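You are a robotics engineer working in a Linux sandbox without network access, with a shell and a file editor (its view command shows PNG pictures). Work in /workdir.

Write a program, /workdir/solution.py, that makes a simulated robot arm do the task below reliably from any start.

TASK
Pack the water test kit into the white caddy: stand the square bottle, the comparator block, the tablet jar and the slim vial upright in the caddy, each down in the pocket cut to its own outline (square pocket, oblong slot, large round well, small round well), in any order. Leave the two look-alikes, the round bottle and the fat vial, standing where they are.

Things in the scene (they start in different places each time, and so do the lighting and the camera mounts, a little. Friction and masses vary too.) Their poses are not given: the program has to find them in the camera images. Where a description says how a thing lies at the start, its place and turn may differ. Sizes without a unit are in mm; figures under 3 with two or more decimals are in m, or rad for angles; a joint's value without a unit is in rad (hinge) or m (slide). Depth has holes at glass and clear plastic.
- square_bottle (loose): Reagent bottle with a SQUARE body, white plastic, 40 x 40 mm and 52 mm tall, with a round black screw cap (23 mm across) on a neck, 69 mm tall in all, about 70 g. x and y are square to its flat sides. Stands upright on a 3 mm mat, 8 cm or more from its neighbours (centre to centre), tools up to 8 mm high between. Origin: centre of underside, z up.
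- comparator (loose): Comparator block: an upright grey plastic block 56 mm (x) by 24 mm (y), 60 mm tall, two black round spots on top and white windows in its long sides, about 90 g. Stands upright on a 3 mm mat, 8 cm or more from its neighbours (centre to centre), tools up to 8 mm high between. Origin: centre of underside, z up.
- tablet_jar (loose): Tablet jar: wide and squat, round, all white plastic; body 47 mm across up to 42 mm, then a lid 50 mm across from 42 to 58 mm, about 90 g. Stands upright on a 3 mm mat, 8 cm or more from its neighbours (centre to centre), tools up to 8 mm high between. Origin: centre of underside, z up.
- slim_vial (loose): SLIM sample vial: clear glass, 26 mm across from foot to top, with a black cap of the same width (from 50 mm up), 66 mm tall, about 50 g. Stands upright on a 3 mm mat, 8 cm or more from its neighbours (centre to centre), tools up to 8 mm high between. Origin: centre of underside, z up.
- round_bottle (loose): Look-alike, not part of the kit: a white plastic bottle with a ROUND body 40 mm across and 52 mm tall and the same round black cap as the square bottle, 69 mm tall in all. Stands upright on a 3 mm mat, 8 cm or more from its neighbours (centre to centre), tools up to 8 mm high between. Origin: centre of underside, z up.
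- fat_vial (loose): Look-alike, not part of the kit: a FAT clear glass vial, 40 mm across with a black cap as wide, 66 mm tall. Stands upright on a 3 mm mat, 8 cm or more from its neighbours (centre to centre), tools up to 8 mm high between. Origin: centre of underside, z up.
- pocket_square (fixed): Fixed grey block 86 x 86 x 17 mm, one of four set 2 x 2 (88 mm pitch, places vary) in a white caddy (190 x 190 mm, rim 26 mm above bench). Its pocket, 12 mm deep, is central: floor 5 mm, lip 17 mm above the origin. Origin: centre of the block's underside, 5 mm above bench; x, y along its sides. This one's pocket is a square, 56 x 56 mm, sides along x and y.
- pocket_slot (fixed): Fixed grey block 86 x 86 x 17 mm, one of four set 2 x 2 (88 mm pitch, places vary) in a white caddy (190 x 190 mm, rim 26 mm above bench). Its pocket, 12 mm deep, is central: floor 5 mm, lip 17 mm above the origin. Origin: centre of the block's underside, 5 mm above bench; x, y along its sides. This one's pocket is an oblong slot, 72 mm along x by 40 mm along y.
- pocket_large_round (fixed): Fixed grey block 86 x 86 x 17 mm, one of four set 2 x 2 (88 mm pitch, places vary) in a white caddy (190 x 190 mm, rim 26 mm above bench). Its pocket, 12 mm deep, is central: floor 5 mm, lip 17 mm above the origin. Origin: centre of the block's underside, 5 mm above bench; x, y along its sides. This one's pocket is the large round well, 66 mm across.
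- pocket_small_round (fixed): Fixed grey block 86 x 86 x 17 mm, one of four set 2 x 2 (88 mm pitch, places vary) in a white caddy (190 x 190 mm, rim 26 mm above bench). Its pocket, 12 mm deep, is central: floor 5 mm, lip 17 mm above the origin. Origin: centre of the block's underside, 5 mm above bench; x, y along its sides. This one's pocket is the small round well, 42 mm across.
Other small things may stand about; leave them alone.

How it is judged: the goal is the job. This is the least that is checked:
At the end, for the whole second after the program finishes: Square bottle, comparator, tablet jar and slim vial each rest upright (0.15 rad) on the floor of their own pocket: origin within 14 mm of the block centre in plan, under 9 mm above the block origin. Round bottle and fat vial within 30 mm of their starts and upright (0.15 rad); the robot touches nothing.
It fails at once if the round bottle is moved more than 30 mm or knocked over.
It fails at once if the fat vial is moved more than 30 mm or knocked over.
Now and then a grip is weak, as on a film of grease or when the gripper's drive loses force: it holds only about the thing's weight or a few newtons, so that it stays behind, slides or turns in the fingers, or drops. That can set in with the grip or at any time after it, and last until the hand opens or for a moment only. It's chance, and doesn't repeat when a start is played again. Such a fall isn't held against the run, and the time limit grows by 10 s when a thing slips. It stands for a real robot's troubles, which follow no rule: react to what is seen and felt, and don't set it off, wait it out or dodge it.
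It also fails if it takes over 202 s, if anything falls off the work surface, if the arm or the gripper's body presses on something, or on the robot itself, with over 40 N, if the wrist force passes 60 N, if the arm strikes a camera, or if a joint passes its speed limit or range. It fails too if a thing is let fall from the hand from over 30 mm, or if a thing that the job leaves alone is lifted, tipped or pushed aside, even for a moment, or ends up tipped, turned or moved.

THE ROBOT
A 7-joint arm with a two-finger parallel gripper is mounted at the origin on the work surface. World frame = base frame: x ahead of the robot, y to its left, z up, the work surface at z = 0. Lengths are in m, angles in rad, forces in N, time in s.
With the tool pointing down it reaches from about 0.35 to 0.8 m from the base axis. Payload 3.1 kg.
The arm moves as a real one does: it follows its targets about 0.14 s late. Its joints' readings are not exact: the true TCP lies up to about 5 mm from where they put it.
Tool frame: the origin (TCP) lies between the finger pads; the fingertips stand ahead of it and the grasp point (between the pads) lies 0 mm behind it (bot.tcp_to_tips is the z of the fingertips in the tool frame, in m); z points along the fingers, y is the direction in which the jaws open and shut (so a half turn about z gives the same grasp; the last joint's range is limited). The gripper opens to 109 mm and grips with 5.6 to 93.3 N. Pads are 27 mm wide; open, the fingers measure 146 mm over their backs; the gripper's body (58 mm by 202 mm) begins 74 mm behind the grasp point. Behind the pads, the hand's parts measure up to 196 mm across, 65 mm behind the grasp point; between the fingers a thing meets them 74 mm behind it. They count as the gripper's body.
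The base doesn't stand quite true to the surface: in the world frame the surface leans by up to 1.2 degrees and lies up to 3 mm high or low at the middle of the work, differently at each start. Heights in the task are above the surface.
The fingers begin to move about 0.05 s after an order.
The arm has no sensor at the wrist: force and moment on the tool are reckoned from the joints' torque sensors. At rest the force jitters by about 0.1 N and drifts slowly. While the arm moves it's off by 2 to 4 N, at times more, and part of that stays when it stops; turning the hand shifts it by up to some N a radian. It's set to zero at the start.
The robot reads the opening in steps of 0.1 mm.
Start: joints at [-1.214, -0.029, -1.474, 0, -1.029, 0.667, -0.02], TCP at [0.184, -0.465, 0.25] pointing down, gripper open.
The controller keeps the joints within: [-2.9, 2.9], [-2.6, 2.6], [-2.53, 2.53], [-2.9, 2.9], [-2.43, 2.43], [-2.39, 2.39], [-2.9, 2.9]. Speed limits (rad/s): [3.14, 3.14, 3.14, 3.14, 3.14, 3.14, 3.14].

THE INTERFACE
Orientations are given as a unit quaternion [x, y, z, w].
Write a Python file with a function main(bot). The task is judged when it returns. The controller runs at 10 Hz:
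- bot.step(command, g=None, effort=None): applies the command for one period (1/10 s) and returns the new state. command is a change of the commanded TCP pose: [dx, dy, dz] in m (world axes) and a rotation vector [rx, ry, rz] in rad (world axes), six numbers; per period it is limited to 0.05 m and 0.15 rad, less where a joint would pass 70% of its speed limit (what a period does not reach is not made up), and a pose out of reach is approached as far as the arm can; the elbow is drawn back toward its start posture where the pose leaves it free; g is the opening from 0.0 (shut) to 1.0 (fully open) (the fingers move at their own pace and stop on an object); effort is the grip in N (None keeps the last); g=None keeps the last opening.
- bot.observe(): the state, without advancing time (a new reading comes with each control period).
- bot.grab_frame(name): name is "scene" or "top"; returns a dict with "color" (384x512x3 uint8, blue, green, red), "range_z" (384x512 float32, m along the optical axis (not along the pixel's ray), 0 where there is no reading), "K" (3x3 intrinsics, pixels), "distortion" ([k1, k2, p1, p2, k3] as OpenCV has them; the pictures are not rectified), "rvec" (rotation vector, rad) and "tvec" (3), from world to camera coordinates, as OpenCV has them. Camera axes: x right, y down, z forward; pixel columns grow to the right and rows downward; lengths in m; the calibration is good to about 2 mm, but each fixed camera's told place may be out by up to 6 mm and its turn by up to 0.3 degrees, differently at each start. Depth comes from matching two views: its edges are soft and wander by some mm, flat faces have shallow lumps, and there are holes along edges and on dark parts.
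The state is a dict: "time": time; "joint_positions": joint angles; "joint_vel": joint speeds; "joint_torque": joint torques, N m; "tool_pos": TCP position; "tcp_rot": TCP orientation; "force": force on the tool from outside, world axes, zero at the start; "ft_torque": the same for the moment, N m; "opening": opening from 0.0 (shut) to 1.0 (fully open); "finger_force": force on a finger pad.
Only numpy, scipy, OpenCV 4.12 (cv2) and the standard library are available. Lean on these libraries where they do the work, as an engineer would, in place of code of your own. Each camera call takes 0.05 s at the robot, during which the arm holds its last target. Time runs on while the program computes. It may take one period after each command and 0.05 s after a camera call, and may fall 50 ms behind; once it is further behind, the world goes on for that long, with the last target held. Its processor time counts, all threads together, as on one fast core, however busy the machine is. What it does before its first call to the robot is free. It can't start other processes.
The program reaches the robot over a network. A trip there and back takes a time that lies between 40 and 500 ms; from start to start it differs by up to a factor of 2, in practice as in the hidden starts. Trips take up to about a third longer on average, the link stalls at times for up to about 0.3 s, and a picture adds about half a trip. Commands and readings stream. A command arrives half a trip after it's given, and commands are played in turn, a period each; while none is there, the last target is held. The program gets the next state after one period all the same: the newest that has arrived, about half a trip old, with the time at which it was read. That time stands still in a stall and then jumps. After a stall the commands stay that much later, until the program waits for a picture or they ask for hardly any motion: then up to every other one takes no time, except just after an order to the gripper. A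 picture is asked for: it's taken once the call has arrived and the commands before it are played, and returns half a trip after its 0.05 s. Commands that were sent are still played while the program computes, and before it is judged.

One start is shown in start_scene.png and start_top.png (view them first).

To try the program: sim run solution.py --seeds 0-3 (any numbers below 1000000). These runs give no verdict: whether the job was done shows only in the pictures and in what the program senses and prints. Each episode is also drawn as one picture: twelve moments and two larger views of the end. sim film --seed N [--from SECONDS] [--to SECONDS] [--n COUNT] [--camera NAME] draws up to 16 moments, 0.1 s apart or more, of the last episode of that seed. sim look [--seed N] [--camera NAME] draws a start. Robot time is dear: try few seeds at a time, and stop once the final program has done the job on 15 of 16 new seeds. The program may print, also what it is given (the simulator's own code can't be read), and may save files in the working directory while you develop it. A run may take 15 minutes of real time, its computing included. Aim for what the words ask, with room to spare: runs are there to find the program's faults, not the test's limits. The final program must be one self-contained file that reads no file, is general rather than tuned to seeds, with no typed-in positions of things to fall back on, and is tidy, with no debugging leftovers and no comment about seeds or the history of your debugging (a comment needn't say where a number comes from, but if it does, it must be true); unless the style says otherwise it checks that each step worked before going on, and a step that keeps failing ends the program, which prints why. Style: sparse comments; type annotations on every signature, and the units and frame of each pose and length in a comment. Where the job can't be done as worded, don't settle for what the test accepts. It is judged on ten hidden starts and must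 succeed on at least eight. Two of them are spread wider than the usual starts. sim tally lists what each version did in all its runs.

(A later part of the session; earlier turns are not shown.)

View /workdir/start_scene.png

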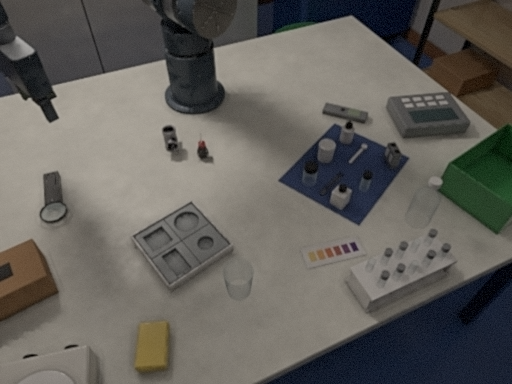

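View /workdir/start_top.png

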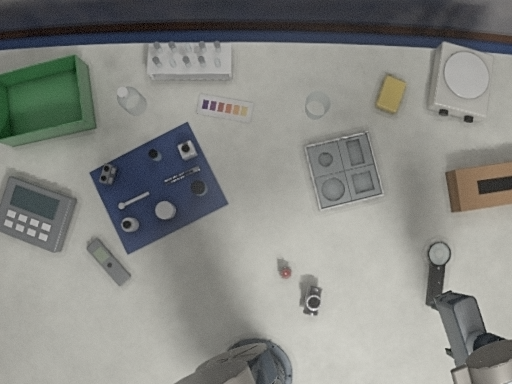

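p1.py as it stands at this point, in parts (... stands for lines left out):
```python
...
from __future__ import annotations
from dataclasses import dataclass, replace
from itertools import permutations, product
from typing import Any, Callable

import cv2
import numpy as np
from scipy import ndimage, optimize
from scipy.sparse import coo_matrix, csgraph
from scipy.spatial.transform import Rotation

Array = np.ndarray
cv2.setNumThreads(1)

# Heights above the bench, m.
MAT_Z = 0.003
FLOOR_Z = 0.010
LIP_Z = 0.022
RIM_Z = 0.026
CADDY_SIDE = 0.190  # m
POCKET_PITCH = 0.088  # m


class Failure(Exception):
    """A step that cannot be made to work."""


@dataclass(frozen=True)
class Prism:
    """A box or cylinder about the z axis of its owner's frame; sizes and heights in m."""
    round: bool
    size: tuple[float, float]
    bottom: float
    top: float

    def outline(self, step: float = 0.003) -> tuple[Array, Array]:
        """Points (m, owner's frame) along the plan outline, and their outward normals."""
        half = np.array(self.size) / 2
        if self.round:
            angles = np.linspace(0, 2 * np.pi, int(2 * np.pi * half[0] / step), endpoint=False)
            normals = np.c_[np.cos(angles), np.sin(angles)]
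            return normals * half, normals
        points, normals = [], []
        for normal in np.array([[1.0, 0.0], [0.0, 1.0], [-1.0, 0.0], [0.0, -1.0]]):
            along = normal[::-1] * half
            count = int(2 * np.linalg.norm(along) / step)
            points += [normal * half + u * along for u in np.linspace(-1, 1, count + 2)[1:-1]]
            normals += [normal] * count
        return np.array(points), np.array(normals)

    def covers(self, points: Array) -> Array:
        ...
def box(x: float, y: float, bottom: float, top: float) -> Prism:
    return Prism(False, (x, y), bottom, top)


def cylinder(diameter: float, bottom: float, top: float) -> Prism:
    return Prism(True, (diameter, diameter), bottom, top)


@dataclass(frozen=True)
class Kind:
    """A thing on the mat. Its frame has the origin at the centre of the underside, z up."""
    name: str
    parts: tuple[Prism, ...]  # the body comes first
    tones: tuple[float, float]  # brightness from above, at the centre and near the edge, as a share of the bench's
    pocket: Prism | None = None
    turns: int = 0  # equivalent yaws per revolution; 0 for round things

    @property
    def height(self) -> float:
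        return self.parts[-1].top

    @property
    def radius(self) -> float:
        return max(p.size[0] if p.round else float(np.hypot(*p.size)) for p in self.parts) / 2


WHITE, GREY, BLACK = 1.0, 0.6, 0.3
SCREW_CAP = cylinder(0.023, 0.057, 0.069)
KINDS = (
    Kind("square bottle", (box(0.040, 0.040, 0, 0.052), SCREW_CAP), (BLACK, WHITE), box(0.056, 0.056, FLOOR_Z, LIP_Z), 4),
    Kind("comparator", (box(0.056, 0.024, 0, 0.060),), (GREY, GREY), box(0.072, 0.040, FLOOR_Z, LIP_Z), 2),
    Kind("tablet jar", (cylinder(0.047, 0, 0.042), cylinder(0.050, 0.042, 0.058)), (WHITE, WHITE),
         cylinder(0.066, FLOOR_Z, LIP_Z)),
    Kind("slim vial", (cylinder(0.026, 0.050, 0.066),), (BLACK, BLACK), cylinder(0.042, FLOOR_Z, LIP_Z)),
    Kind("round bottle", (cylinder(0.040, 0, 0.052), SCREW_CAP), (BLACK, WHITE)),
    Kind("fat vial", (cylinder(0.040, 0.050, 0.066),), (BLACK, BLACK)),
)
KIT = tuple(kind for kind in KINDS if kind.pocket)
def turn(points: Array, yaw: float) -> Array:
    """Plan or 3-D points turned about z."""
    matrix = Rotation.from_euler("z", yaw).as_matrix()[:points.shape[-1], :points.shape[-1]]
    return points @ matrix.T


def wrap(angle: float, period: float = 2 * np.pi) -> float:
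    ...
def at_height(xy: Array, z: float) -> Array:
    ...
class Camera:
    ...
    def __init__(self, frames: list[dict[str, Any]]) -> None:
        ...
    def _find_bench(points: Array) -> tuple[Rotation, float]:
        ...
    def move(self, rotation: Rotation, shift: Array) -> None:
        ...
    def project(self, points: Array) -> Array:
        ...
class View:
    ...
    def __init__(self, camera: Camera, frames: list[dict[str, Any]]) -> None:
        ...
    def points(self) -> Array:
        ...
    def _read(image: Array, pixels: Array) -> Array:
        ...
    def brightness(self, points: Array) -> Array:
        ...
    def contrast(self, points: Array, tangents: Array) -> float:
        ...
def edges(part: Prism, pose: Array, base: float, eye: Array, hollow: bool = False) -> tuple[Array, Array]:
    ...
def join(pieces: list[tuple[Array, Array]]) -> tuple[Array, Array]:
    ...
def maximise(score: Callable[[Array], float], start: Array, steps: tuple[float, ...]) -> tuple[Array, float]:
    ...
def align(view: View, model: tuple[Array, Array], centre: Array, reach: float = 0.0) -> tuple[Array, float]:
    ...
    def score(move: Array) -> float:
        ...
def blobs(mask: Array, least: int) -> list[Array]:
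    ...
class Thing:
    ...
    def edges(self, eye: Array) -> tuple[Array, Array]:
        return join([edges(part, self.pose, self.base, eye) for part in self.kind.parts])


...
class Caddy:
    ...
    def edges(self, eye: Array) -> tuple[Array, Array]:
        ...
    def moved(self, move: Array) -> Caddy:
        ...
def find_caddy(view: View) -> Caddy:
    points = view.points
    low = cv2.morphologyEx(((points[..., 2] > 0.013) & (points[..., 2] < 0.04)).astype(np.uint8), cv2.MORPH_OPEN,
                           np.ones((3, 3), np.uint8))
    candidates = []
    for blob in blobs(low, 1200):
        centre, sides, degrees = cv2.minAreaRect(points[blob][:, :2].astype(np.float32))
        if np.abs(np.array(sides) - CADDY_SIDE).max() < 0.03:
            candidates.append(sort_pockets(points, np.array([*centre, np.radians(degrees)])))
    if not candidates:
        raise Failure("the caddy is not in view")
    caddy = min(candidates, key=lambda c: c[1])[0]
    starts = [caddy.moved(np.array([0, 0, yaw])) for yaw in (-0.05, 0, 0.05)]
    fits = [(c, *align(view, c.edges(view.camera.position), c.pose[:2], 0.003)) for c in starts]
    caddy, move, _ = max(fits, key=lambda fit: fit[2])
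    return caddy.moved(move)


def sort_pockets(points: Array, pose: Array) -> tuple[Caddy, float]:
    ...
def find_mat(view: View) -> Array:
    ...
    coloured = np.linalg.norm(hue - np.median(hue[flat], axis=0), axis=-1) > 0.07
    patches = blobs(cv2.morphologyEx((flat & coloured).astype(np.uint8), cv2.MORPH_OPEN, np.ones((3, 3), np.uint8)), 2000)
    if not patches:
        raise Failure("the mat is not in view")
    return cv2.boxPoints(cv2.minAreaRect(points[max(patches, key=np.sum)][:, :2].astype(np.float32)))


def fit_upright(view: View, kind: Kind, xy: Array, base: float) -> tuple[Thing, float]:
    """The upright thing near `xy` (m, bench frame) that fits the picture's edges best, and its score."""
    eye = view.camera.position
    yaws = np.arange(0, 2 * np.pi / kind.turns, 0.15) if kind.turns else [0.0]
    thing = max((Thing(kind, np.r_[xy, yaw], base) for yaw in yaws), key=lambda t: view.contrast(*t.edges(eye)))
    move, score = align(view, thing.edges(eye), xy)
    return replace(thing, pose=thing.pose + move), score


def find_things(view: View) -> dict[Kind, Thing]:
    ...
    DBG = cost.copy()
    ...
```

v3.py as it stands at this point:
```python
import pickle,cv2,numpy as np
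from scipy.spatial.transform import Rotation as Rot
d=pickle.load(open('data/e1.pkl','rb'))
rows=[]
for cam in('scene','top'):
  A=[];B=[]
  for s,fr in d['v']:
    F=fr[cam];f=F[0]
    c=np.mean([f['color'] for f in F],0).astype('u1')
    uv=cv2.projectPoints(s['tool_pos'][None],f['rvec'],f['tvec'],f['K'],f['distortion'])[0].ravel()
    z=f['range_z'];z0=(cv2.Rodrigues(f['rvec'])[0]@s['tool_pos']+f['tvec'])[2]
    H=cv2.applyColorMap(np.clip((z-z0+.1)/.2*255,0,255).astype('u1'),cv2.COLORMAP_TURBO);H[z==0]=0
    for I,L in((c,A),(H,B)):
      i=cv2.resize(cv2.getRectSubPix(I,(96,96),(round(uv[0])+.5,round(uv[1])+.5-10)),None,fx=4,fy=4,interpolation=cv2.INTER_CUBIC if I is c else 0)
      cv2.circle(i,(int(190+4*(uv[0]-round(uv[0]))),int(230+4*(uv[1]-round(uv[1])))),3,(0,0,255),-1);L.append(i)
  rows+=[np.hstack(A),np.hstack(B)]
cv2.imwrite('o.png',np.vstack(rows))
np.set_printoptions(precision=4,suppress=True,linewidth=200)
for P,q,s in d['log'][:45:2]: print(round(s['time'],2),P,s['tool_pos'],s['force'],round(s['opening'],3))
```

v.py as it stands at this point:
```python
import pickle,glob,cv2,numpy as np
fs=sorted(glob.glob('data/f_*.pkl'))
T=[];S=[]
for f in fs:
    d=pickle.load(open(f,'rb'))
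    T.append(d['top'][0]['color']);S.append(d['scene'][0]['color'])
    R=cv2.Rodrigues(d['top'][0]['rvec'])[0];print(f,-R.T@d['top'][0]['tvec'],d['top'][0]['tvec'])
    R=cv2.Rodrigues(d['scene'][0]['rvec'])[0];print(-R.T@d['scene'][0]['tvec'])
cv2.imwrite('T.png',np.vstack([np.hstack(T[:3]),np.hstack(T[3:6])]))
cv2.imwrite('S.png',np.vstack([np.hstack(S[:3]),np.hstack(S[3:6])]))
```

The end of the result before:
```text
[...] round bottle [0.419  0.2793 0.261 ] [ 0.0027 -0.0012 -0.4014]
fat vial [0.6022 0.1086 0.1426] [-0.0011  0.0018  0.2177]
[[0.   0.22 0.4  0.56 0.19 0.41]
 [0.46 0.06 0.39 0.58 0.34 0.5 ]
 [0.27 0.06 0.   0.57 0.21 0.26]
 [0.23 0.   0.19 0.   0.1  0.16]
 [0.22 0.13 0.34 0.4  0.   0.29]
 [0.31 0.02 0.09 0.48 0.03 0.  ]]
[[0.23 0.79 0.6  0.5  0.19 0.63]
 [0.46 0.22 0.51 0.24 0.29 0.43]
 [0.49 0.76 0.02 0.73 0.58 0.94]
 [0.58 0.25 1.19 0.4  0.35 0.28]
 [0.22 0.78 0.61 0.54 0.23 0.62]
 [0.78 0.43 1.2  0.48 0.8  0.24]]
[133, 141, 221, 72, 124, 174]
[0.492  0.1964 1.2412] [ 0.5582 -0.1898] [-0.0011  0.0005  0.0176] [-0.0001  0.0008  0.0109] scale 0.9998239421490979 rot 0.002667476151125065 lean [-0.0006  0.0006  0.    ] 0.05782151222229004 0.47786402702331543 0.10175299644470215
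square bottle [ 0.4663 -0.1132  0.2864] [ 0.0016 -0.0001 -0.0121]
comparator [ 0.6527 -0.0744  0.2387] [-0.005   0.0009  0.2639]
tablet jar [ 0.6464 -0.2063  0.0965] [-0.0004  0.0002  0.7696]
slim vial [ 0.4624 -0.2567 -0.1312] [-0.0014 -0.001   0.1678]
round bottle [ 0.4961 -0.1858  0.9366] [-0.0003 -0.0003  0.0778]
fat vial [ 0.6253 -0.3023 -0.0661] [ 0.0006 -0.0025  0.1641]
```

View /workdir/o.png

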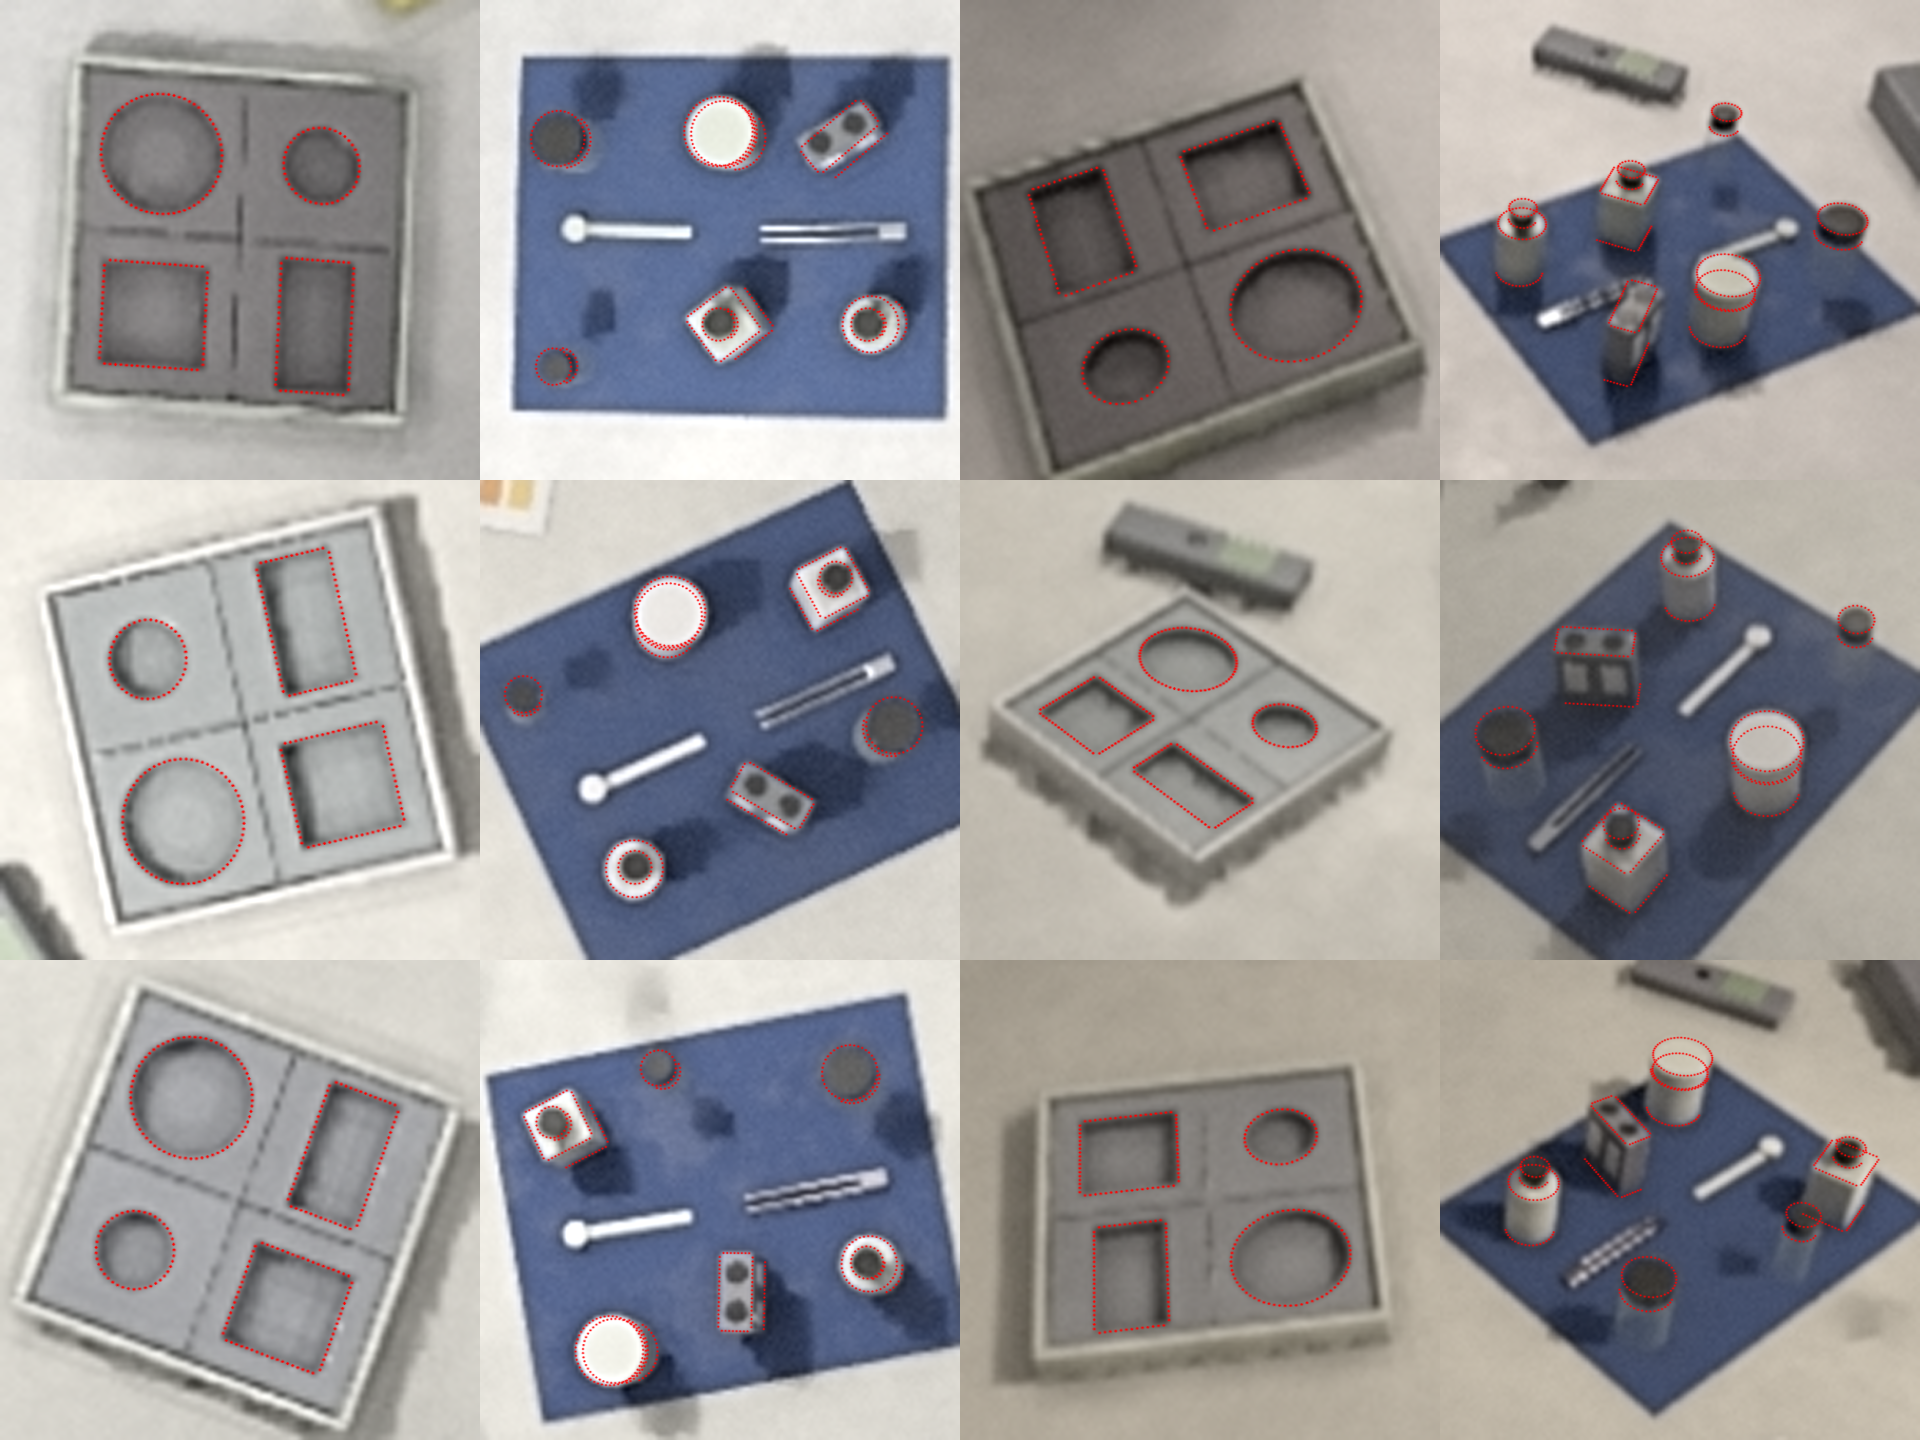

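```bash
cd /workdir; python3 - <<'E'
s=open('p1.py').read()
s=s.replace('''    turns: int = 0  # equivalent yaws per revolution; 0 for round things
''','''    turns: int = 0  # equivalent yaws per revolution; 0 for round things
    spots: tuple[float, ...] = ()  # x of the black spots on top, m
''')
s=s.replace('''box(0.072, 0.040, FLOOR_Z, LIP_Z), 2),''','''box(0.072, 0.040, FLOOR_Z, LIP_Z), 2,
         (-0.013, 0.013)),''')
s=s.replace('''        return join([edges(part, self.pose, self.base, eye) for part in self.kind.parts])
''','''        spot = cylinder(0.017, 0, self.kind.height)
        spots = [edges(spot, self.pose + turn(np.array([x, 0, 0]), self.pose[2]), self.base, eye, hollow=True)
                 for x in self.kind.spots]
        return join([edges(part, self.pose, self.base, eye) for part in self.kind.parts] + spots)

    def surface(self) -> Array:
        """Points (m, bench frame) on the upright sides."""
        rings = [at_height(turn(part.outline(0.005)[0], self.pose[2]) + self.pose[:2], self.base + z)
                 for part in self.kind.parts for z in (part.bottom, part.top)]
        return np.concatenate(rings)
''')
s=s[:s.index('def fit_upright')]
s+='''def fit_upright(views: list[View], kind: Kind, xy: Array, base: float) -> tuple[Thing, float]:
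    """The upright thing near `xy` (m, bench frame) that fits the pictures' edges best, and its score."""
    yaws = np.arange(0, 2 * np.pi / kind.turns, 0.15) if kind.turns else [0.0]
    thing = max((Thing(kind, np.r_[xy, yaw], base) for yaw in yaws),
                key=lambda t: sum(view.contrast(*t.edges(view.camera.position)) for view in views))
    move, score = align(views, thing, xy)
    return replace(thing, pose=thing.pose + move), score


def find_things(views: list[View]) -> dict[Kind, Thing]:
    """Name and place the six things on the mat; the top view comes first."""
    top = views[0]
    points, mat = top.points, find_mat(top)
    bench_tone = np.median(top.colour[np.abs(points[..., 2]) < 0.004].mean(axis=-1))
    lids = [points[blob] for blob in blobs(points[..., 2] > 0.04, 15)]
    lids = [lid for lid in lids if cv2.pointPolygonTest(mat, lid[:, :2].mean(axis=0).tolist(), True) > -0.005]
    if len(lids) < len(KINDS):
        raise Failure(f"only {len(lids)} of the {len(KINDS)} things show on the mat")
    fits = [[fit_upright(views, kind, lid[:, :2].mean(axis=0), MAT_Z) for lid in lids] for kind in KINDS]
    scores = np.array([[score for _, score in row] for row in fits])
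    cost = 1 - scores / scores.max(axis=0)
    for i, j in np.ndindex(cost.shape):
        thing = fits[i][j][0]
        kind, body = thing.kind, thing.kind.parts[0]
        ring = turn(body.outline()[0] * 0.8, thing.pose[2]) + thing.pose[:2]
        tones = np.array([top.brightness(at_height(thing.pose[None, :2], MAT_Z + kind.height)).mean(),
                          np.median(top.brightness(at_height(ring, MAT_Z + body.top)))])
        area = len(lids[j]) * ((top.camera.position[2] - kind.height) / top.camera.matrix[0, 0]) ** 2
        cost[i, j] += 0.3 * np.abs(np.log(tones / bench_tone / kind.tones)).sum() + 0.5 * abs(np.log(area / body.area))
    rows, columns = optimize.linear_sum_assignment(cost)
    return {KINDS[i]: fits[i][j][0] for i, j in zip(rows, columns)}


def register(scene: View, caddy: Caddy, things: list[Thing]) -> None:
    """Move the scene camera's pose so that it sees the caddy and the things where the top camera does."""
    sites = np.array([caddy.pose[:2], np.mean([t.pose[:2] for t in things], axis=0)])
    seen = sites + [align([scene], model, site, 0.018)[0][:2] for model, site in zip((caddy, Group(things)), sites)]
    yaw = np.angle(complex(*(sites[1] - sites[0])) / complex(*(seen[1] - seen[0])))
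    shift = sites.mean(axis=0) - turn(seen.mean(axis=0), yaw)
    if np.linalg.norm(turn(seen[0], yaw) + shift - sites[0]) > 0.004:
        raise Failure("the two cameras disagree about the scene")
    scene.camera.move(Rotation.from_euler("z", yaw), at_height(shift, 0.0))


def find_clutter(top: View, scene: View, things: list[Thing]) -> Array:
    """Points (m, bench frame) of all that stands on the bench besides the things; glass is where both see holes."""
    points = top.points
    solid = points[(cv2.erode((points[..., 2] > 0.015).astype(np.uint8), np.ones((2, 2))) > 0) & (points[..., 2] < 0.22)]
    top_holes, scene_holes = (ndimage.binary_opening(view.hole, np.ones((2, 2))) for view in (top, scene))
    rays, eye = top.camera.rotation.apply(top.camera.rays[top_holes]), top.camera.position
    column = np.concatenate([eye + rays * (z - eye[2]) / rays[:, 2:] for z in np.arange(0.02, 0.2, 0.01)])
    pixels = scene.camera.project(column)
    glass = column[ndimage.map_coordinates(scene_holes, pixels[:, ::-1].T, order=0)]
    clutter = np.r_[solid, glass]
    keep = (clutter[:, 0] > 0.2) & (np.linalg.norm(clutter[:, :2], axis=1) < 1.0)
    for thing in things:
        keep &= np.linalg.norm(clutter[:, :2] - thing.pose[:2], axis=1) > thing.kind.radius + 0.015
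    return clutter[keep]
'''
s=s.replace('''    def outline(self''','''    @property
    def area(self) -> float:
        return self.size[0] * self.size[1] * (np.pi / 4 if self.round else 1)

    def outline(self''')
a=s.index('def align');b=s.index('def blobs')
s=s[:a]+'''def align(views: list[View], model: Thing | Group | Caddy, centre: Array, reach: float = 0.0) -> tuple[Array, float]:
    """The plan shift (m) and the turn about `centre` that lay a model's edges on the pictures', and the score."""
    pivot = at_height(centre, 0.0)
    outlines = [model.edges(view.camera.position) for view in views]

    def score(move: Array) -> float:
        return sum(view.contrast(turn(points - pivot, move[2]) + pivot + [move[0], move[1], 0], turn(tangents, move[2]))
                   for view, (points, tangents) in zip(views, outlines))

    offsets = np.arange(-reach, reach + 1e-6, 0.003)
    start = max((np.array([x, y, 0.0]) for x, y in product(offsets, offsets)), key=score)
    size = np.linalg.norm(outlines[0][0][:, :2] - centre, axis=1).mean()
    return maximise(score, start, (0.0015, 0.0015, 0.0015 / size))


'''+s[b:]
s=s.replace("align(view, c.edges(view.camera.position), c.pose[:2], 0.003)","align([view], c, c.pose[:2], 0.003)")
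s=s.replace('''@dataclass(frozen=True)
class Caddy''','''@dataclass(frozen=True)
class Group:
    things: list[Thing]

    def edges(self, eye: Array) -> tuple[Array, Array]:
        return join([thing.edges(eye) for thing in self.things])


@dataclass(frozen=True)
class Caddy''')
s=s.replace('''    matrix = Rotation.from_euler("z", yaw).as_matrix()[:points.shape[-1], :points.shape[-1]]
    return points @ matrix.T''','''    cos, sin, size = np.cos(yaw), np.sin(yaw), points.shape[-1]
    return points @ np.array([[cos, sin, 0], [-sin, cos, 0], [0, 0, 1]])[:size, :size]''')
open('p1.py','w').write(s)
E
cat > p2.py <<'E'


# ---------------------------------------------------------------- the arm

PERIOD = 0.1  # s
FULL_OPENING = 0.109  # m
GRIP_FORCE = 20.0  # N
FINGER_THICKNESS = 0.0185  # m
# The hand in the tool frame, m.
TIP_Z = 0.011
BODY_HALF_LENGTH = 0.098
BODY_HALF_THICKNESS = 0.028
BODY_BACK_Z = -0.190
WRIST_RANGE = 2.5  # rad either way
REACH = (0.34, 0.79)  # m from the base axis


class Slip(Exception):
    """The thing in the hand is no longer held as it was taken."""


def hand_rotation(yaw: float, pitch: float = 0.0) -> Rotation:
    """Tool to bench. The jaws close across `yaw`; a positive pitch swings the fingertips toward `yaw`."""
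    return Rotation.from_euler("ZY", [yaw, np.pi - pitch])


def azimuth(point: Array) -> float:
    return float(np.arctan2(point[1], point[0]))


class Arm:
    """Moves the TCP in the bench frame. A hand pose is (x, y, z, yaw, pitch) in m and rad."""

    def __init__(self, bot: Any, cameras: list[Camera]) -> None:
        self.bot = bot
        self.state = bot.observe()
        self.lean = Rotation.concatenate([camera.lean for camera in cameras]).mean()
        self.matrix = self.lean.as_matrix()  # bench to world, with self.shift in m
        self.shift = np.array([0, 0, np.mean([camera.rise for camera in cameras])])
        self.held: float | None = None  # width of what is in the hand, m
        self._adopt_reading()

    def _adopt_reading(self) -> None:
        self.sent_position = np.array(self.state["tool_pos"])  # m, world frame
        self.sent_rotation = Rotation.from_quat(self.state["tcp_rot"])

    def _to_bench(self, position: Array, rotation: Rotation) -> Array:
        axes = (self.lean.inv() * rotation).as_matrix()
        point = np.linalg.solve(self.matrix, position - self.shift)
        yaw = azimuth(point) + wrap(azimuth(axes[:, 1]) - np.pi / 2 - azimuth(point))
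        return np.r_[point, yaw, np.arcsin(turn(axes[:, 2], -yaw)[0])]

    @property
    def target(self) -> Array:
        return self._to_bench(self.sent_position, self.sent_rotation)

    @property
    def pose(self) -> Array:
        return self._to_bench(self.state["tool_pos"], Rotation.from_quat(self.state["tcp_rot"]))

    @property
    def opening(self) -> float:
        return self.state["opening"] * FULL_OPENING

    def correct(self, believed: Array, seen: Array) -> None:
        """Refit the bench-to-world map from two TCP places (m, bench frame), as believed and as seen."""
        span, error = seen[1] - seen[0], (believed[1] - believed[0]) - (seen[1] - seen[0])
        across = np.array([-span[1], span[0], 0])
        change = np.eye(3) + (np.outer(error, span) + np.outer([-error[1], error[0], 0], across)) / (span @ span)
        self.shift = self.shift + self.matrix @ (believed[0] - change @ seen[0])
        self.matrix = self.matrix @ change

    def step(self, pose: Array | None = None, opening: float | None = None) -> None:
        command = np.zeros(6)
        if pose is not None:
            position, rotation = self.matrix @ pose[:3] + self.shift, self.lean * hand_rotation(*pose[3:])
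            command = np.r_[position - self.sent_position, (rotation * self.sent_rotation.inv()).as_rotvec()]
            self.sent_position, self.sent_rotation = position, rotation
        self.state = self.bot.step(command, None if opening is None else opening / FULL_OPENING, GRIP_FORCE)
        if self.held is not None and abs(self.opening - self.held) > 0.004:
            self.held = None
            raise Slip(f"the opening changed to {self.opening * 1000:.0f} mm")

    def follow(self, poses: Array, speed: float, stop: Callable[[], bool] = lambda: False) -> bool:
        """Run through hand poses at up to `speed` (m/s), easing in and out. True if `stop` cut it short."""
        path = np.r_[self.target[None], poses]
        legs = np.diff(path, axis=0)
        seconds = np.maximum(np.linalg.norm(legs[:, :3], axis=1) / speed, np.linalg.norm(legs[:, 3:], axis=1) / 1.1)
        clock = np.r_[0, np.cumsum(seconds + 1e-9)]
        ramp = np.hanning(int(4 + 16 * speed))[1:-1]
        pace = np.convolve(np.ones(int(np.ceil(clock[-1] / PERIOD))), ramp)
        for moment in np.cumsum(pace) / pace.sum() * clock[-1]:
            self.step(np.array([np.interp(moment, clock, column) for column in path.T]))
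            if stop():
                return True
        return False

    def settle(self, tolerance: float = 0.0012) -> None:
        """Wait for the arm to reach its target (m), making up for any motion the controller left out."""
        goal = self.target
        for _ in range(3):
            rested = 0
            for _ in range(40):
                before = self.state["time"]
                self.step()
                error = self.pose - goal
                if np.linalg.norm(error[:3]) < tolerance and np.abs(error[3:]).max() < 8 * tolerance:
                    return
                if self.state["time"] > before:
                    rested = rested + 1 if np.abs(self.state["joint_vel"]).max() < 0.01 else 0
                if rested >= 10:
                    break
            self._adopt_reading()
            self.follow(goal[None], 0.05)
        raise Failure(f"the arm does not reach {goal.round(3)}")

    def move(self, pose: Array, speed: float) -> None:
        self.follow(pose[None], speed)

    def travel(self, pose: Array, height: float) -> None:
        """Go to a hand pose by an arc about the base, no lower than `height` (m) on the way."""
        start = self.target
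        if start[2] < height - 0.005:
            start[2] = height
            self.move(start, 0.25)
        share = np.linspace(0, 1, 20)[1:, None]
        path = start + share * (pose - start)
        polar = [np.array([np.hypot(*p[:2]), azimuth(p)]) for p in (start, pose)]
        radius, angle = (polar[0] + share * (polar[1] - polar[0])).T
        path[:, 0], path[:, 1] = radius * np.cos(angle), radius * np.sin(angle)
        path[:, 2] = np.maximum(path[:, 2], height)
        self.follow(path, 0.4)

    def set_opening(self, opening: float) -> None:
        """Order an opening (m) and wait until the fingers have come to rest."""
        self.held = None
        start, history = self.opening, []
        self.step(opening=opening)
        for _ in range(30):
            before = self.state["time"]
            self.step()
            if self.state["time"] > before:
                history.append(self.opening)
            resting = len(history) >= 3 and np.ptp(history[-3:]) < 0.0004 and abs(self.opening - start) > 0.002
            if resting or abs(self.opening - opening) < 0.001:
                return


def see_hand(view: View, pose: Array) -> Array:
    """Where the TCP is (m, bench frame), from a view of the hand's broad side at about the given hand pose."""
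    rotation = hand_rotation(*pose[3:])
    side = np.sign(rotation.inv().apply(view.camera.position - pose[:3])[0])
    cloud = (view.points[~view.hole] - pose[:3]) @ rotation.as_matrix()
    cloud = cloud[np.linalg.norm(cloud - [0, 0, -0.13], axis=1) < 0.15]
    offset = np.zeros(3)  # m, tool frame
    for band in (0.025, 0.008):
        x, y, z = (cloud - offset).T
        face = (np.abs(side * x - BODY_HALF_THICKNESS) < band) & (np.abs(y) < 0.07) & (np.abs(z + 0.135) < 0.03)
        back = (np.abs(z - BODY_BACK_Z) < band) & (np.abs(np.abs(y) - 0.06) < 0.022) & (np.abs(x - side * 0.006) < 0.012)
        if face.sum() < 100 or back.sum() < 15:
            raise Failure("the hand is not where the camera expects it")
        offset += [np.median(x[face]) - side * BODY_HALF_THICKNESS, 0, np.median(z[back]) - BODY_BACK_Z]
    heights = np.arange(-0.17, -0.1, 0.003)
    ends = []
    for sign in (-1, 1):
        def score(y: float) -> float:
            edge = np.c_[np.full((len(heights), 2), [side * 0.016, sign * BODY_HALF_LENGTH + y]), heights]
            return view.contrast(rotation.apply(edge + offset) + pose[:3], rotation.apply([[0, 0, 1]] * len(edge)))
        ends.append([score(y) for y in np.arange(-0.025, 0.025, 0.0005)])
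    ends = np.array(ends)
    offset[1] = np.arange(-0.025, 0.025, 0.0005)[np.argmax(ends[0] * ends[1])]
    print('hand', offset, ends.argmax(axis=1) * .5 - 25, face.sum(), back.sum())
    return pose[:3] + rotation.apply(offset)


# ---------------------------------------------------------------- planning

GRASP_HEIGHT = 0.036  # TCP above the thing's underside, m
CARRY_HEIGHT = 0.088  # underside of a carried thing above the bench, m
TRAVEL_HEIGHT = 0.15  # TCP above the bench with the hand empty, m
RELEASE_GAP = 0.007  # between pad and thing on letting go, m


def clearance(obstacles: Array, pose: Array, opening: float) -> float:
    """Least distance (m) from obstacle points to the hand as it comes in along its fingers to a hand pose."""
    near = obstacles[np.linalg.norm(obstacles[:, :2] - pose[:2], axis=1) < 0.25]
    local = (near - pose[:3]) @ hand_rotation(*pose[3:]).as_matrix()
    local[:, :2] = np.abs(local[:, :2])
    corners = np.array([[0.0135, opening / 2 + FINGER_THICKNESS, TIP_Z], [0.029, 0.101, -0.065]])
    return float(np.linalg.norm(np.maximum(local[:, None] - corners, 0), axis=-1).min(initial=1.0))


def wrist_turn(pose: Array) -> float:
    return abs(pose[3] - azimuth(pose))


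def carry_route(start: Array, goal: Array, avoid: Array, spare: Array) -> Array:
    """A smooth plan route (m, bench frame) that keeps away from `avoid` points and further from `spare` points."""
    cell = 0.01
    low = np.minimum(start, goal) - 0.2
    shape = tuple(((np.maximum(start, goal) + 0.2 - low) / cell).astype(int))
    grid = low + cell * np.indices(shape).reshape(2, -1).T
    radius = np.linalg.norm(grid, axis=1)
    cost = 1 + 50 * ((radius < REACH[0] + 0.02) | (radius > REACH[1] - 0.03))
    for points, weight, fade in ((avoid, 12, 0.03), (spare, 40, 0.04)):
        cost = cost + weight * np.exp(-(KDTree(points[:, :2]).query(grid)[0] / fade) ** 2 / 2)
    tree = KDTree(grid)
    a, b = tree.query_pairs(2.3 * cell, output_type="ndarray").T
    graph = coo_matrix((np.linalg.norm(grid[a] - grid[b], axis=1) * (cost[a] + cost[b]), (a, b)), shape=(len(grid),) * 2)
    first, last = tree.query([start, goal])[1]
    before = csgraph.dijkstra(graph, directed=False, indices=last, return_predecessors=True)[1]
    nodes = [first]
    while nodes[-1] != last:
        nodes.append(before[nodes[-1]])
    route = np.r_[[start] * 4, grid[nodes[1:-1]], [goal] * 4]
    return ndimage.gaussian_filter1d(route, 1.2, axis=0, mode="nearest", radius=3)


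@dataclass(frozen=True)
class Plan:
    thing: Thing
    take: Array  # hand pose
    leave: Array  # hand pose
    width: float  # across the jaws, m
    opening: float  # on the way in, m
    merit: float


# ---------------------------------------------------------------- the job


class Packer:
    def __init__(self, bot: Any) -> None:
        self.bot = bot
        frames = {name: self.grab(name, 3) for name in ("top", "scene")}
        self.cameras = {name: Camera(shots) for name, shots in frames.items()}
        top, scene = (View(self.cameras[name], shots) for name, shots in frames.items())
        self.caddy = find_caddy(top)
        register(scene, self.caddy, list(find_things([top]).values()))
        self.things = find_things([top, scene])
        self.clutter = find_clutter(top, scene, list(self.things.values()))
        self.mat_centre = np.mean([t.pose[:2] for t in self.things.values()], axis=0)  # m, bench frame
        self.arm = Arm(bot, list(self.cameras.values()))

    def grab(self, name: str, count: int) -> list[dict[str, Any]]:
        return [self.bot.grab_frame(name) for _ in range(count)]

    def look(self, name: str, count: int = 2) -> View:
        return View(self.cameras[name], self.grab(name, count))

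    def calibrate(self) -> None:
        """Show the hand to the scene camera over the caddy and over the mat."""
        believed, seen = [], []
        for site in sorted((self.caddy.pose[:2], self.mat_centre), key=azimuth):
            facing = azimuth(self.cameras["scene"].position[:2] - site)
            self.arm.travel(np.r_[site, TRAVEL_HEIGHT, facing, 0], TRAVEL_HEIGHT)
            self.arm.settle()
            view = self.look("scene")
            self.arm.step()
            believed.append(self.arm.pose[:3])
            seen.append(see_hand(view, self.arm.pose))
        self.arm.correct(np.array(believed), np.array(seen))

    def obstacles(self, but: Kind) -> Array:
        return np.concatenate([self.clutter] + [t.surface() for kind, t in self.things.items() if kind != but])

    def plan(self, kind: Kind) -> Plan:
        """The grasp and release with the most room and the least turning."""
        thing, pocket, obstacles = self.things[kind], self.caddy.pockets[kind], self.obstacles(kind)
        obstacles = obstacles[obstacles[:, 2] > RIM_Z + 0.008]
        size = max(kind.parts, key=lambda part: part.area).size
        takes, leaves = [], []
        for angle in np.arange(-2 * np.pi, 2 * np.pi, np.pi / 2 if kind.turns else np.pi / 12):
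            width = size[0] if round(2 * angle / np.pi) % 2 else size[1]
            take = np.r_[thing.pose[:2], thing.base + GRASP_HEIGHT, wrap(thing.pose[2]) + angle, 0]
            leave = np.r_[pocket[:2], FLOOR_Z + GRASP_HEIGHT, wrap(pocket[2]) + angle, 0]
            if wrist_turn(take) < WRIST_RANGE:
                takes.append((take, width, clearance(obstacles, take, width + 0.024)))
            if wrist_turn(leave) < WRIST_RANGE:
                leaves.append((leave, width, clearance(obstacles, leave, width + 2 * RELEASE_GAP)))
        plans = []
        for (take, width, room), (leave, leave_width, leave_room) in product(takes, leaves):
            if width == leave_width:
                merit = (min(room, 0.03) + min(leave_room, 0.025) + min(room, leave_room, 0.012) * 3 - 0.3 * width
                         - 0.002 * (abs(take[3] - leave[3]) + 0.5 * wrist_turn(take) + 0.5 * wrist_turn(leave)))
                plans.append(Plan(thing, take, leave, width, width + 0.024, merit + 0.3 * min(size)))
        return max(plans, key=lambda plan: plan.merit)

    def pick(self, plan: Plan) -> None:
        arm = self.arm
        arm.step(opening=plan.opening)
        arm.travel(np.r_[plan.take[:2], TRAVEL_HEIGHT, plan.take[3:]], TRAVEL_HEIGHT)
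        arm.move(np.r_[plan.take[:2], 0.105, plan.take[3:]], 0.2)
        arm.settle(0.002)
        arm.move(plan.take, 0.1)
        arm.settle()
        arm.set_opening(0.0)
        print('grip', arm.opening, plan.width, arm.state['finger_force'])
        if abs(arm.opening - plan.width) > 0.005:
            raise Slip(f"the fingers closed to {arm.opening * 1000:.0f} mm")
        arm.held = arm.opening
        arm.move(np.r_[plan.take[:2], CARRY_HEIGHT + GRASP_HEIGHT, plan.take[3:]], 0.12)

    def carry(self, plan: Plan) -> None:
        obstacles = self.obstacles(plan.thing.kind)
        spare = np.concatenate([t.surface() for kind, t in self.things.items() if kind not in KIT])
        route = carry_route(plan.take[:2], plan.leave[:2], obstacles[obstacles[:, 2] > 0.04], spare)
        start = self.arm.target
        path = np.linspace(start, np.r_[plan.leave[:2], start[2], plan.leave[3:]], len(route))
        path[:, :2] = route
        self.arm.follow(path, 0.2)

    def place(self, plan: Plan) -> None:
        arm = self.arm
        arm.move(plan.leave + [0, 0, 0.04, 0, 0], 0.1)
        arm.settle()
        self.look("scene", 2)
        arm.move(plan.leave + [0, 0, 0.018, 0, 0], 0.05)
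        arm.move(plan.leave + [0, 0, 0.006, 0, 0], 0.02)
        rest = arm.state["force"][2]
        hit = arm.follow((plan.leave - [0, 0, 0.008, 0, 0])[None], 0.005, lambda: arm.state["force"][2] - rest > 4)
        print('touch', hit, arm.pose[2] - plan.leave[2], arm.target[2] - plan.leave[2])
        arm.move(np.r_[plan.leave[:2], arm.pose[2], plan.leave[3:]], 0.02)
        arm.set_opening(plan.width + 2 * RELEASE_GAP)

    def run(self) -> None:
        self.calibrate()
        left = list(KIT)
        while left:
            plan = max((self.plan(kind) for kind in left), key=lambda p: p.merit)
            kind = plan.thing.kind
            print(self.arm.state['time'], kind.name, plan.take, plan.leave, plan.merit)
            left.remove(kind)
            try:
                self.pick(plan)
                self.carry(plan)
                self.place(plan)
            except Slip as e:
                print('SLIP', self.arm.state['time'], e, self.arm.pose)
                self.arm.set_opening(plan.opening)
            self.things[kind] = Thing(kind, self.caddy.pockets[kind], FLOOR_Z)
        self.arm.travel(np.r_[turn(np.array([0.5, 0]), -1.1), 0.2, -1.1, 0], TRAVEL_HEIGHT)
        views = [self.look(n) for n in self.cameras]
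        for kind in KIT:
            p = self.caddy.pockets[kind]
            print(kind.name, fit_upright(views, kind, p[:2], FLOOR_Z)[0].pose - p)


def main(bot: Any) -> None:
    try:
        Packer(bot).run()
    except Failure as failure:
        print(f"Stopped: {failure}")
E
sed -i 's/^from scipy.spatial.transform/from scipy.spatial import KDTree\n&/' p1.py
cat > rec.py <<'E'


_main = main
def main(bot):
    import pickle, time, traceback
    np.set_printoptions(precision=4, suppress=True, linewidth=200)
    log = {'steps': [], 'frames': []}
    class B:
        tcp_to_tips = bot.tcp_to_tips
        def observe(s): return bot.observe()
        def step(s, c, g=None, e=None):
            st = bot.step(c, g, e); log['steps'].append((np.array(c), g, st)); return st
        def grab_frame(s, n):
            f = bot.grab_frame(n); log['frames'].append((n, len(log['steps']), bot.observe(), f)); return f
    tag = '%d' % (time.time_ns() // 1000 % 10**9); print('log', tag)
    try: _main(B())
    except Exception: traceback.print_exc(); print(traceback.format_exc())
    pickle.dump(log, open('data/r_%s.pkl' % tag, 'wb'))
E
cat p1.py p2.py > sol.py; cat sol.py rec.py > dev.py
cat > t2.py <<'E'
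import pickle,glob,time
from sol import *
np.set_printoptions(precision=4,suppress=True,linewidth=200)
e=pickle.load(open('data/e1.pkl','rb'))
class B:
    def __init__(s,d): s.d=d;s.i=0
    def grab_frame(s,n): s.i+=1;return s.d[n][s.i%3]
    def observe(s): return e['log'][0][2]
p=Packer(B(e['base']))
for s,fr in e['v']:
    p.arm.state=s;print(p.arm.pose, Rotation.from_quat(s['tcp_rot']).as_quat(),hand_rotation(*p.arm.pose[3:]).as_quat())
    try: print(see_hand(View(p.cameras['scene'],fr['scene']),p.arm.pose)-p.arm.pose[:3])
    except Failure as f: print(f)
T=[]
for f in sorted(glob.glob('data/f_*.pkl')):
    t=time.time();p=Packer(B(pickle.load(open(f,'rb'))));print(time.time()-t,len(p.clutter))
    I=np.full((480,640,3),255,'u1');px=lambda q:(int(320-q[1]*550),int(560-q[0]*550))
    for q in p.clutter[np.argsort(p.clutter[:,2])]: cv2.circle(I,px(q),1,(int(255-q[2]*1200),150,int(q[2]*1200)),-1)
    for k,t in p.things.items():
        for q in t.surface(): cv2.circle(I,px(q),1,(0,0,0) if k in KIT else (0,0,255),-1)
    for k in KIT:
        t=time.time();pl=p.plan(k);o=p.obstacles(k);t1=time.time()
        r=carry_route(pl.take[:2],pl.leave[:2],o[o[:,2]>.04],np.concatenate([t.surface() for kind, t in p.things.items() if kind not in KIT]))
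        print(k.name,pl.take,pl.leave,round(pl.merit,4),pl.width,round(t1-t,2),round(time.time()-t1,2))
        cv2.polylines(I,[np.array([px(q) for q in r])],0,(0,160,0))
        for h in(pl.take,pl.leave): d=turn(np.array([0,pl.opening/2+.018]),h[3]);cv2.line(I,px(h[:2]-d),px(h[:2]+d),(255,0,255),2)
    T.append(I)
cv2.imwrite('o.png',np.vstack([np.hstack(T[:3]),np.hstack(T[3:6])]))
E
OMP_NUM_THREADS=1 python3 t2.py
```

View /workdir/o.png

```text
[ 0.5496 -0.2179  0.1573 -0.3003  0.0062] [ 0.1496  0.9888 -0.     -0.    ] [ 0.1496  0.9887 -0.0005  0.0031]
hand [-0.0071  0.002   0.0041] [1.5 2.5] 1390 375
[ 0.0074 -0.0002 -0.0041]
[ 0.5498 -0.2185  0.1073 -1.8702  0.0118] [0.8047 0.5937 0.0001 0.    ] [ 0.8047  0.5937 -0.0047  0.0035]
the hand is not where the camera expects it
[ 0.5495  0.002   0.1545 -0.5003  0.0086] [ 0.2475  0.9689 -0.0001  0.    ] [ 0.2476  0.9689 -0.0011  0.0042]
hand [-0.0067  0.0045  0.0039] [3.5 5. ] 1237 309
[ 0.0081  0.0007 -0.0038]
[ 0.4996  0.3021  0.1502 -0.8004  0.0112] [ 0.3896  0.921   0.     -0.    ] [ 0.3896  0.921  -0.0022  0.0052]
hand [-0.0043  0.008   0.0027] [7.  8.5] 1153 192
[ 0.0087  0.0025 -0.0027]
[ 0.6995  0.3025  0.1906  0.7997 -0.0081] [-0.3893  0.9211 -0.0001 -0.0001] [-0.3893  0.9211 -0.0016 -0.0037]
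hand [-0.0071  0.022   0.0008] [ 8. 20.] 106 164
[-0.0108  0.0204 -0.0009]
1.1258010864257812 27652
square bottle [0.3757 0.2851 0.039  0.6562 0.    ] [ 0.5535 -0.2128  0.046  -0.0895  0.    ] 0.0892 0.04 0.0 0.02
comparator [ 0.5095  0.2005  0.039  -1.1052  0.    ] [ 0.5456 -0.3004  0.046  -0.0895  0.    ] 0.0871 0.024 0.0 0.01
tablet jar [0.5128 0.2865 0.039  0.9934 0.    ] [ 0.6411 -0.2206  0.046   0.9577  0.    ] 0.0892 0.05 0.02 0.02
slim vial [ 0.3449  0.4066  0.039  -0.1612  0.    ] [ 0.6333 -0.3083  0.046  -0.3513  0.    ] 0.0895 0.026 0.03 0.02
1.0923199653625488 28209
square bottle [ 0.6844 -0.181   0.039   0.4828  0.    ] [0.3854 0.2549 0.046  0.2261 0.    ] 0.0894 0.04 0.01 0.02
comparator [ 0.5306 -0.134   0.039   1.0226  0.    ] [0.4711 0.2747 0.046  0.2261 0.    ] 0.0878 0.024 0.0 0.01
tablet jar [ 0.6624 -0.0635  0.039   0.0564  0.    ] [0.3657 0.3407 0.046  0.2261 0.    ] 0.09 0.05 0.03 0.02
slim vial [0.6024 0.0406 0.039  0.2738 0.    ] [0.4514 0.3604 0.046  0.2261 0.    ] 0.0903 0.026 0.02 0.02
1.1007602214813232 27855
square bottle [ 0.5848  0.357   0.039  -1.0522  0.    ] [ 0.4589 -0.2314  0.046  -0.3405  0.    ] 0.0878 0.04 0.01 0.02
comparator [0.4655 0.2185 0.039  0.0135 0.    ] [ 0.5419 -0.2608  0.046  -0.3405  0.    ] 0.0898 0.024 0.0 0.02
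tablet jar [ 0.421   0.3106  0.039  -0.4223  0.    ] [ 0.5713 -0.1778  0.046  -0.3405  0.    ] 0.0897 0.05 0.02 0.02
slim vial [ 0.6264  0.2832  0.039  -0.5351  0.    ] [ 0.4883 -0.1484  0.046  -0.3405  0.    ] 0.089 0.026 0.03 0.02
1.1598265171051025 27700
square bottle [ 0.6036 -0.0185  0.039   0.6691  0.    ] [0.4583 0.3714 0.046  1.1265 0.    ] 0.0889 0.04 0.01 0.02
comparator [ 0.7214 -0.0656  0.039  -1.203   0.    ] [ 0.5378  0.3335  0.046  -0.4443  0.    ] 0.085 0.024 0.01 0.02
tablet jar [ 0.5495 -0.1437  0.039   0.821   0.    ] [0.4205 0.2919 0.046  0.8647 0.    ] 0.0896 0.05 0.02 0.01
slim vial [ 0.677  -0.2422  0.039   0.8609  0.    ] [0.5    0.2541 0.046  0.8647 0.    ] 0.0894 0.026 0.03 0.02
1.1064445972442627 28632
square bottle [ 0.4662  0.1717  0.039  -0.4063  0.    ] [ 0.5427 -0.1982  0.046  -0.4581  0.    ] 0.0893 0.04 0.01 0.02
comparator [ 0.6059  0.2105  0.039  -0.6782  0.    ] [ 0.5038 -0.2771  0.046  -0.4581  0.    ] 0.0895 0.024 0.01 0.02
tablet jar [ 0.4917  0.077   0.039  -0.4576  0.    ] [ 0.4249 -0.2382  0.046  -0.4581  0.    ] 0.0903 0.05 0.02 0.02
slim vial [ 0.5625  0.272   0.039  -0.7652  0.    ] [ 0.4638 -0.1593  0.046  -0.7199  0.    ] 0.0893 0.026 0.03 0.02
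1.1803927421569824 27558
square bottle [ 0.4666 -0.1135  0.039  -1.2983  0.    ] [ 0.5479  0.2238  0.046  -0.3292  0.    ] 0.0873 0.04 0.01 0.01
comparator [ 0.6473 -0.0726  0.039   0.5048  0.    ] [ 0.5194  0.1405  0.046  -0.3292  0.    ] 0.0814 0.024 0.01 0.01
tablet jar [ 0.646  -0.2061  0.039   0.5404  0.    ] [0.4646 0.2522 0.046  0.4562 0.    ] 0.0899 0.05 0.03 0.02
slim vial [ 0.4619 -0.2571  0.039   0.6564  0.    ] [0.4362 0.1689 0.046  0.718  0.    ] 0.0894 0.026 0.02 0.01
```

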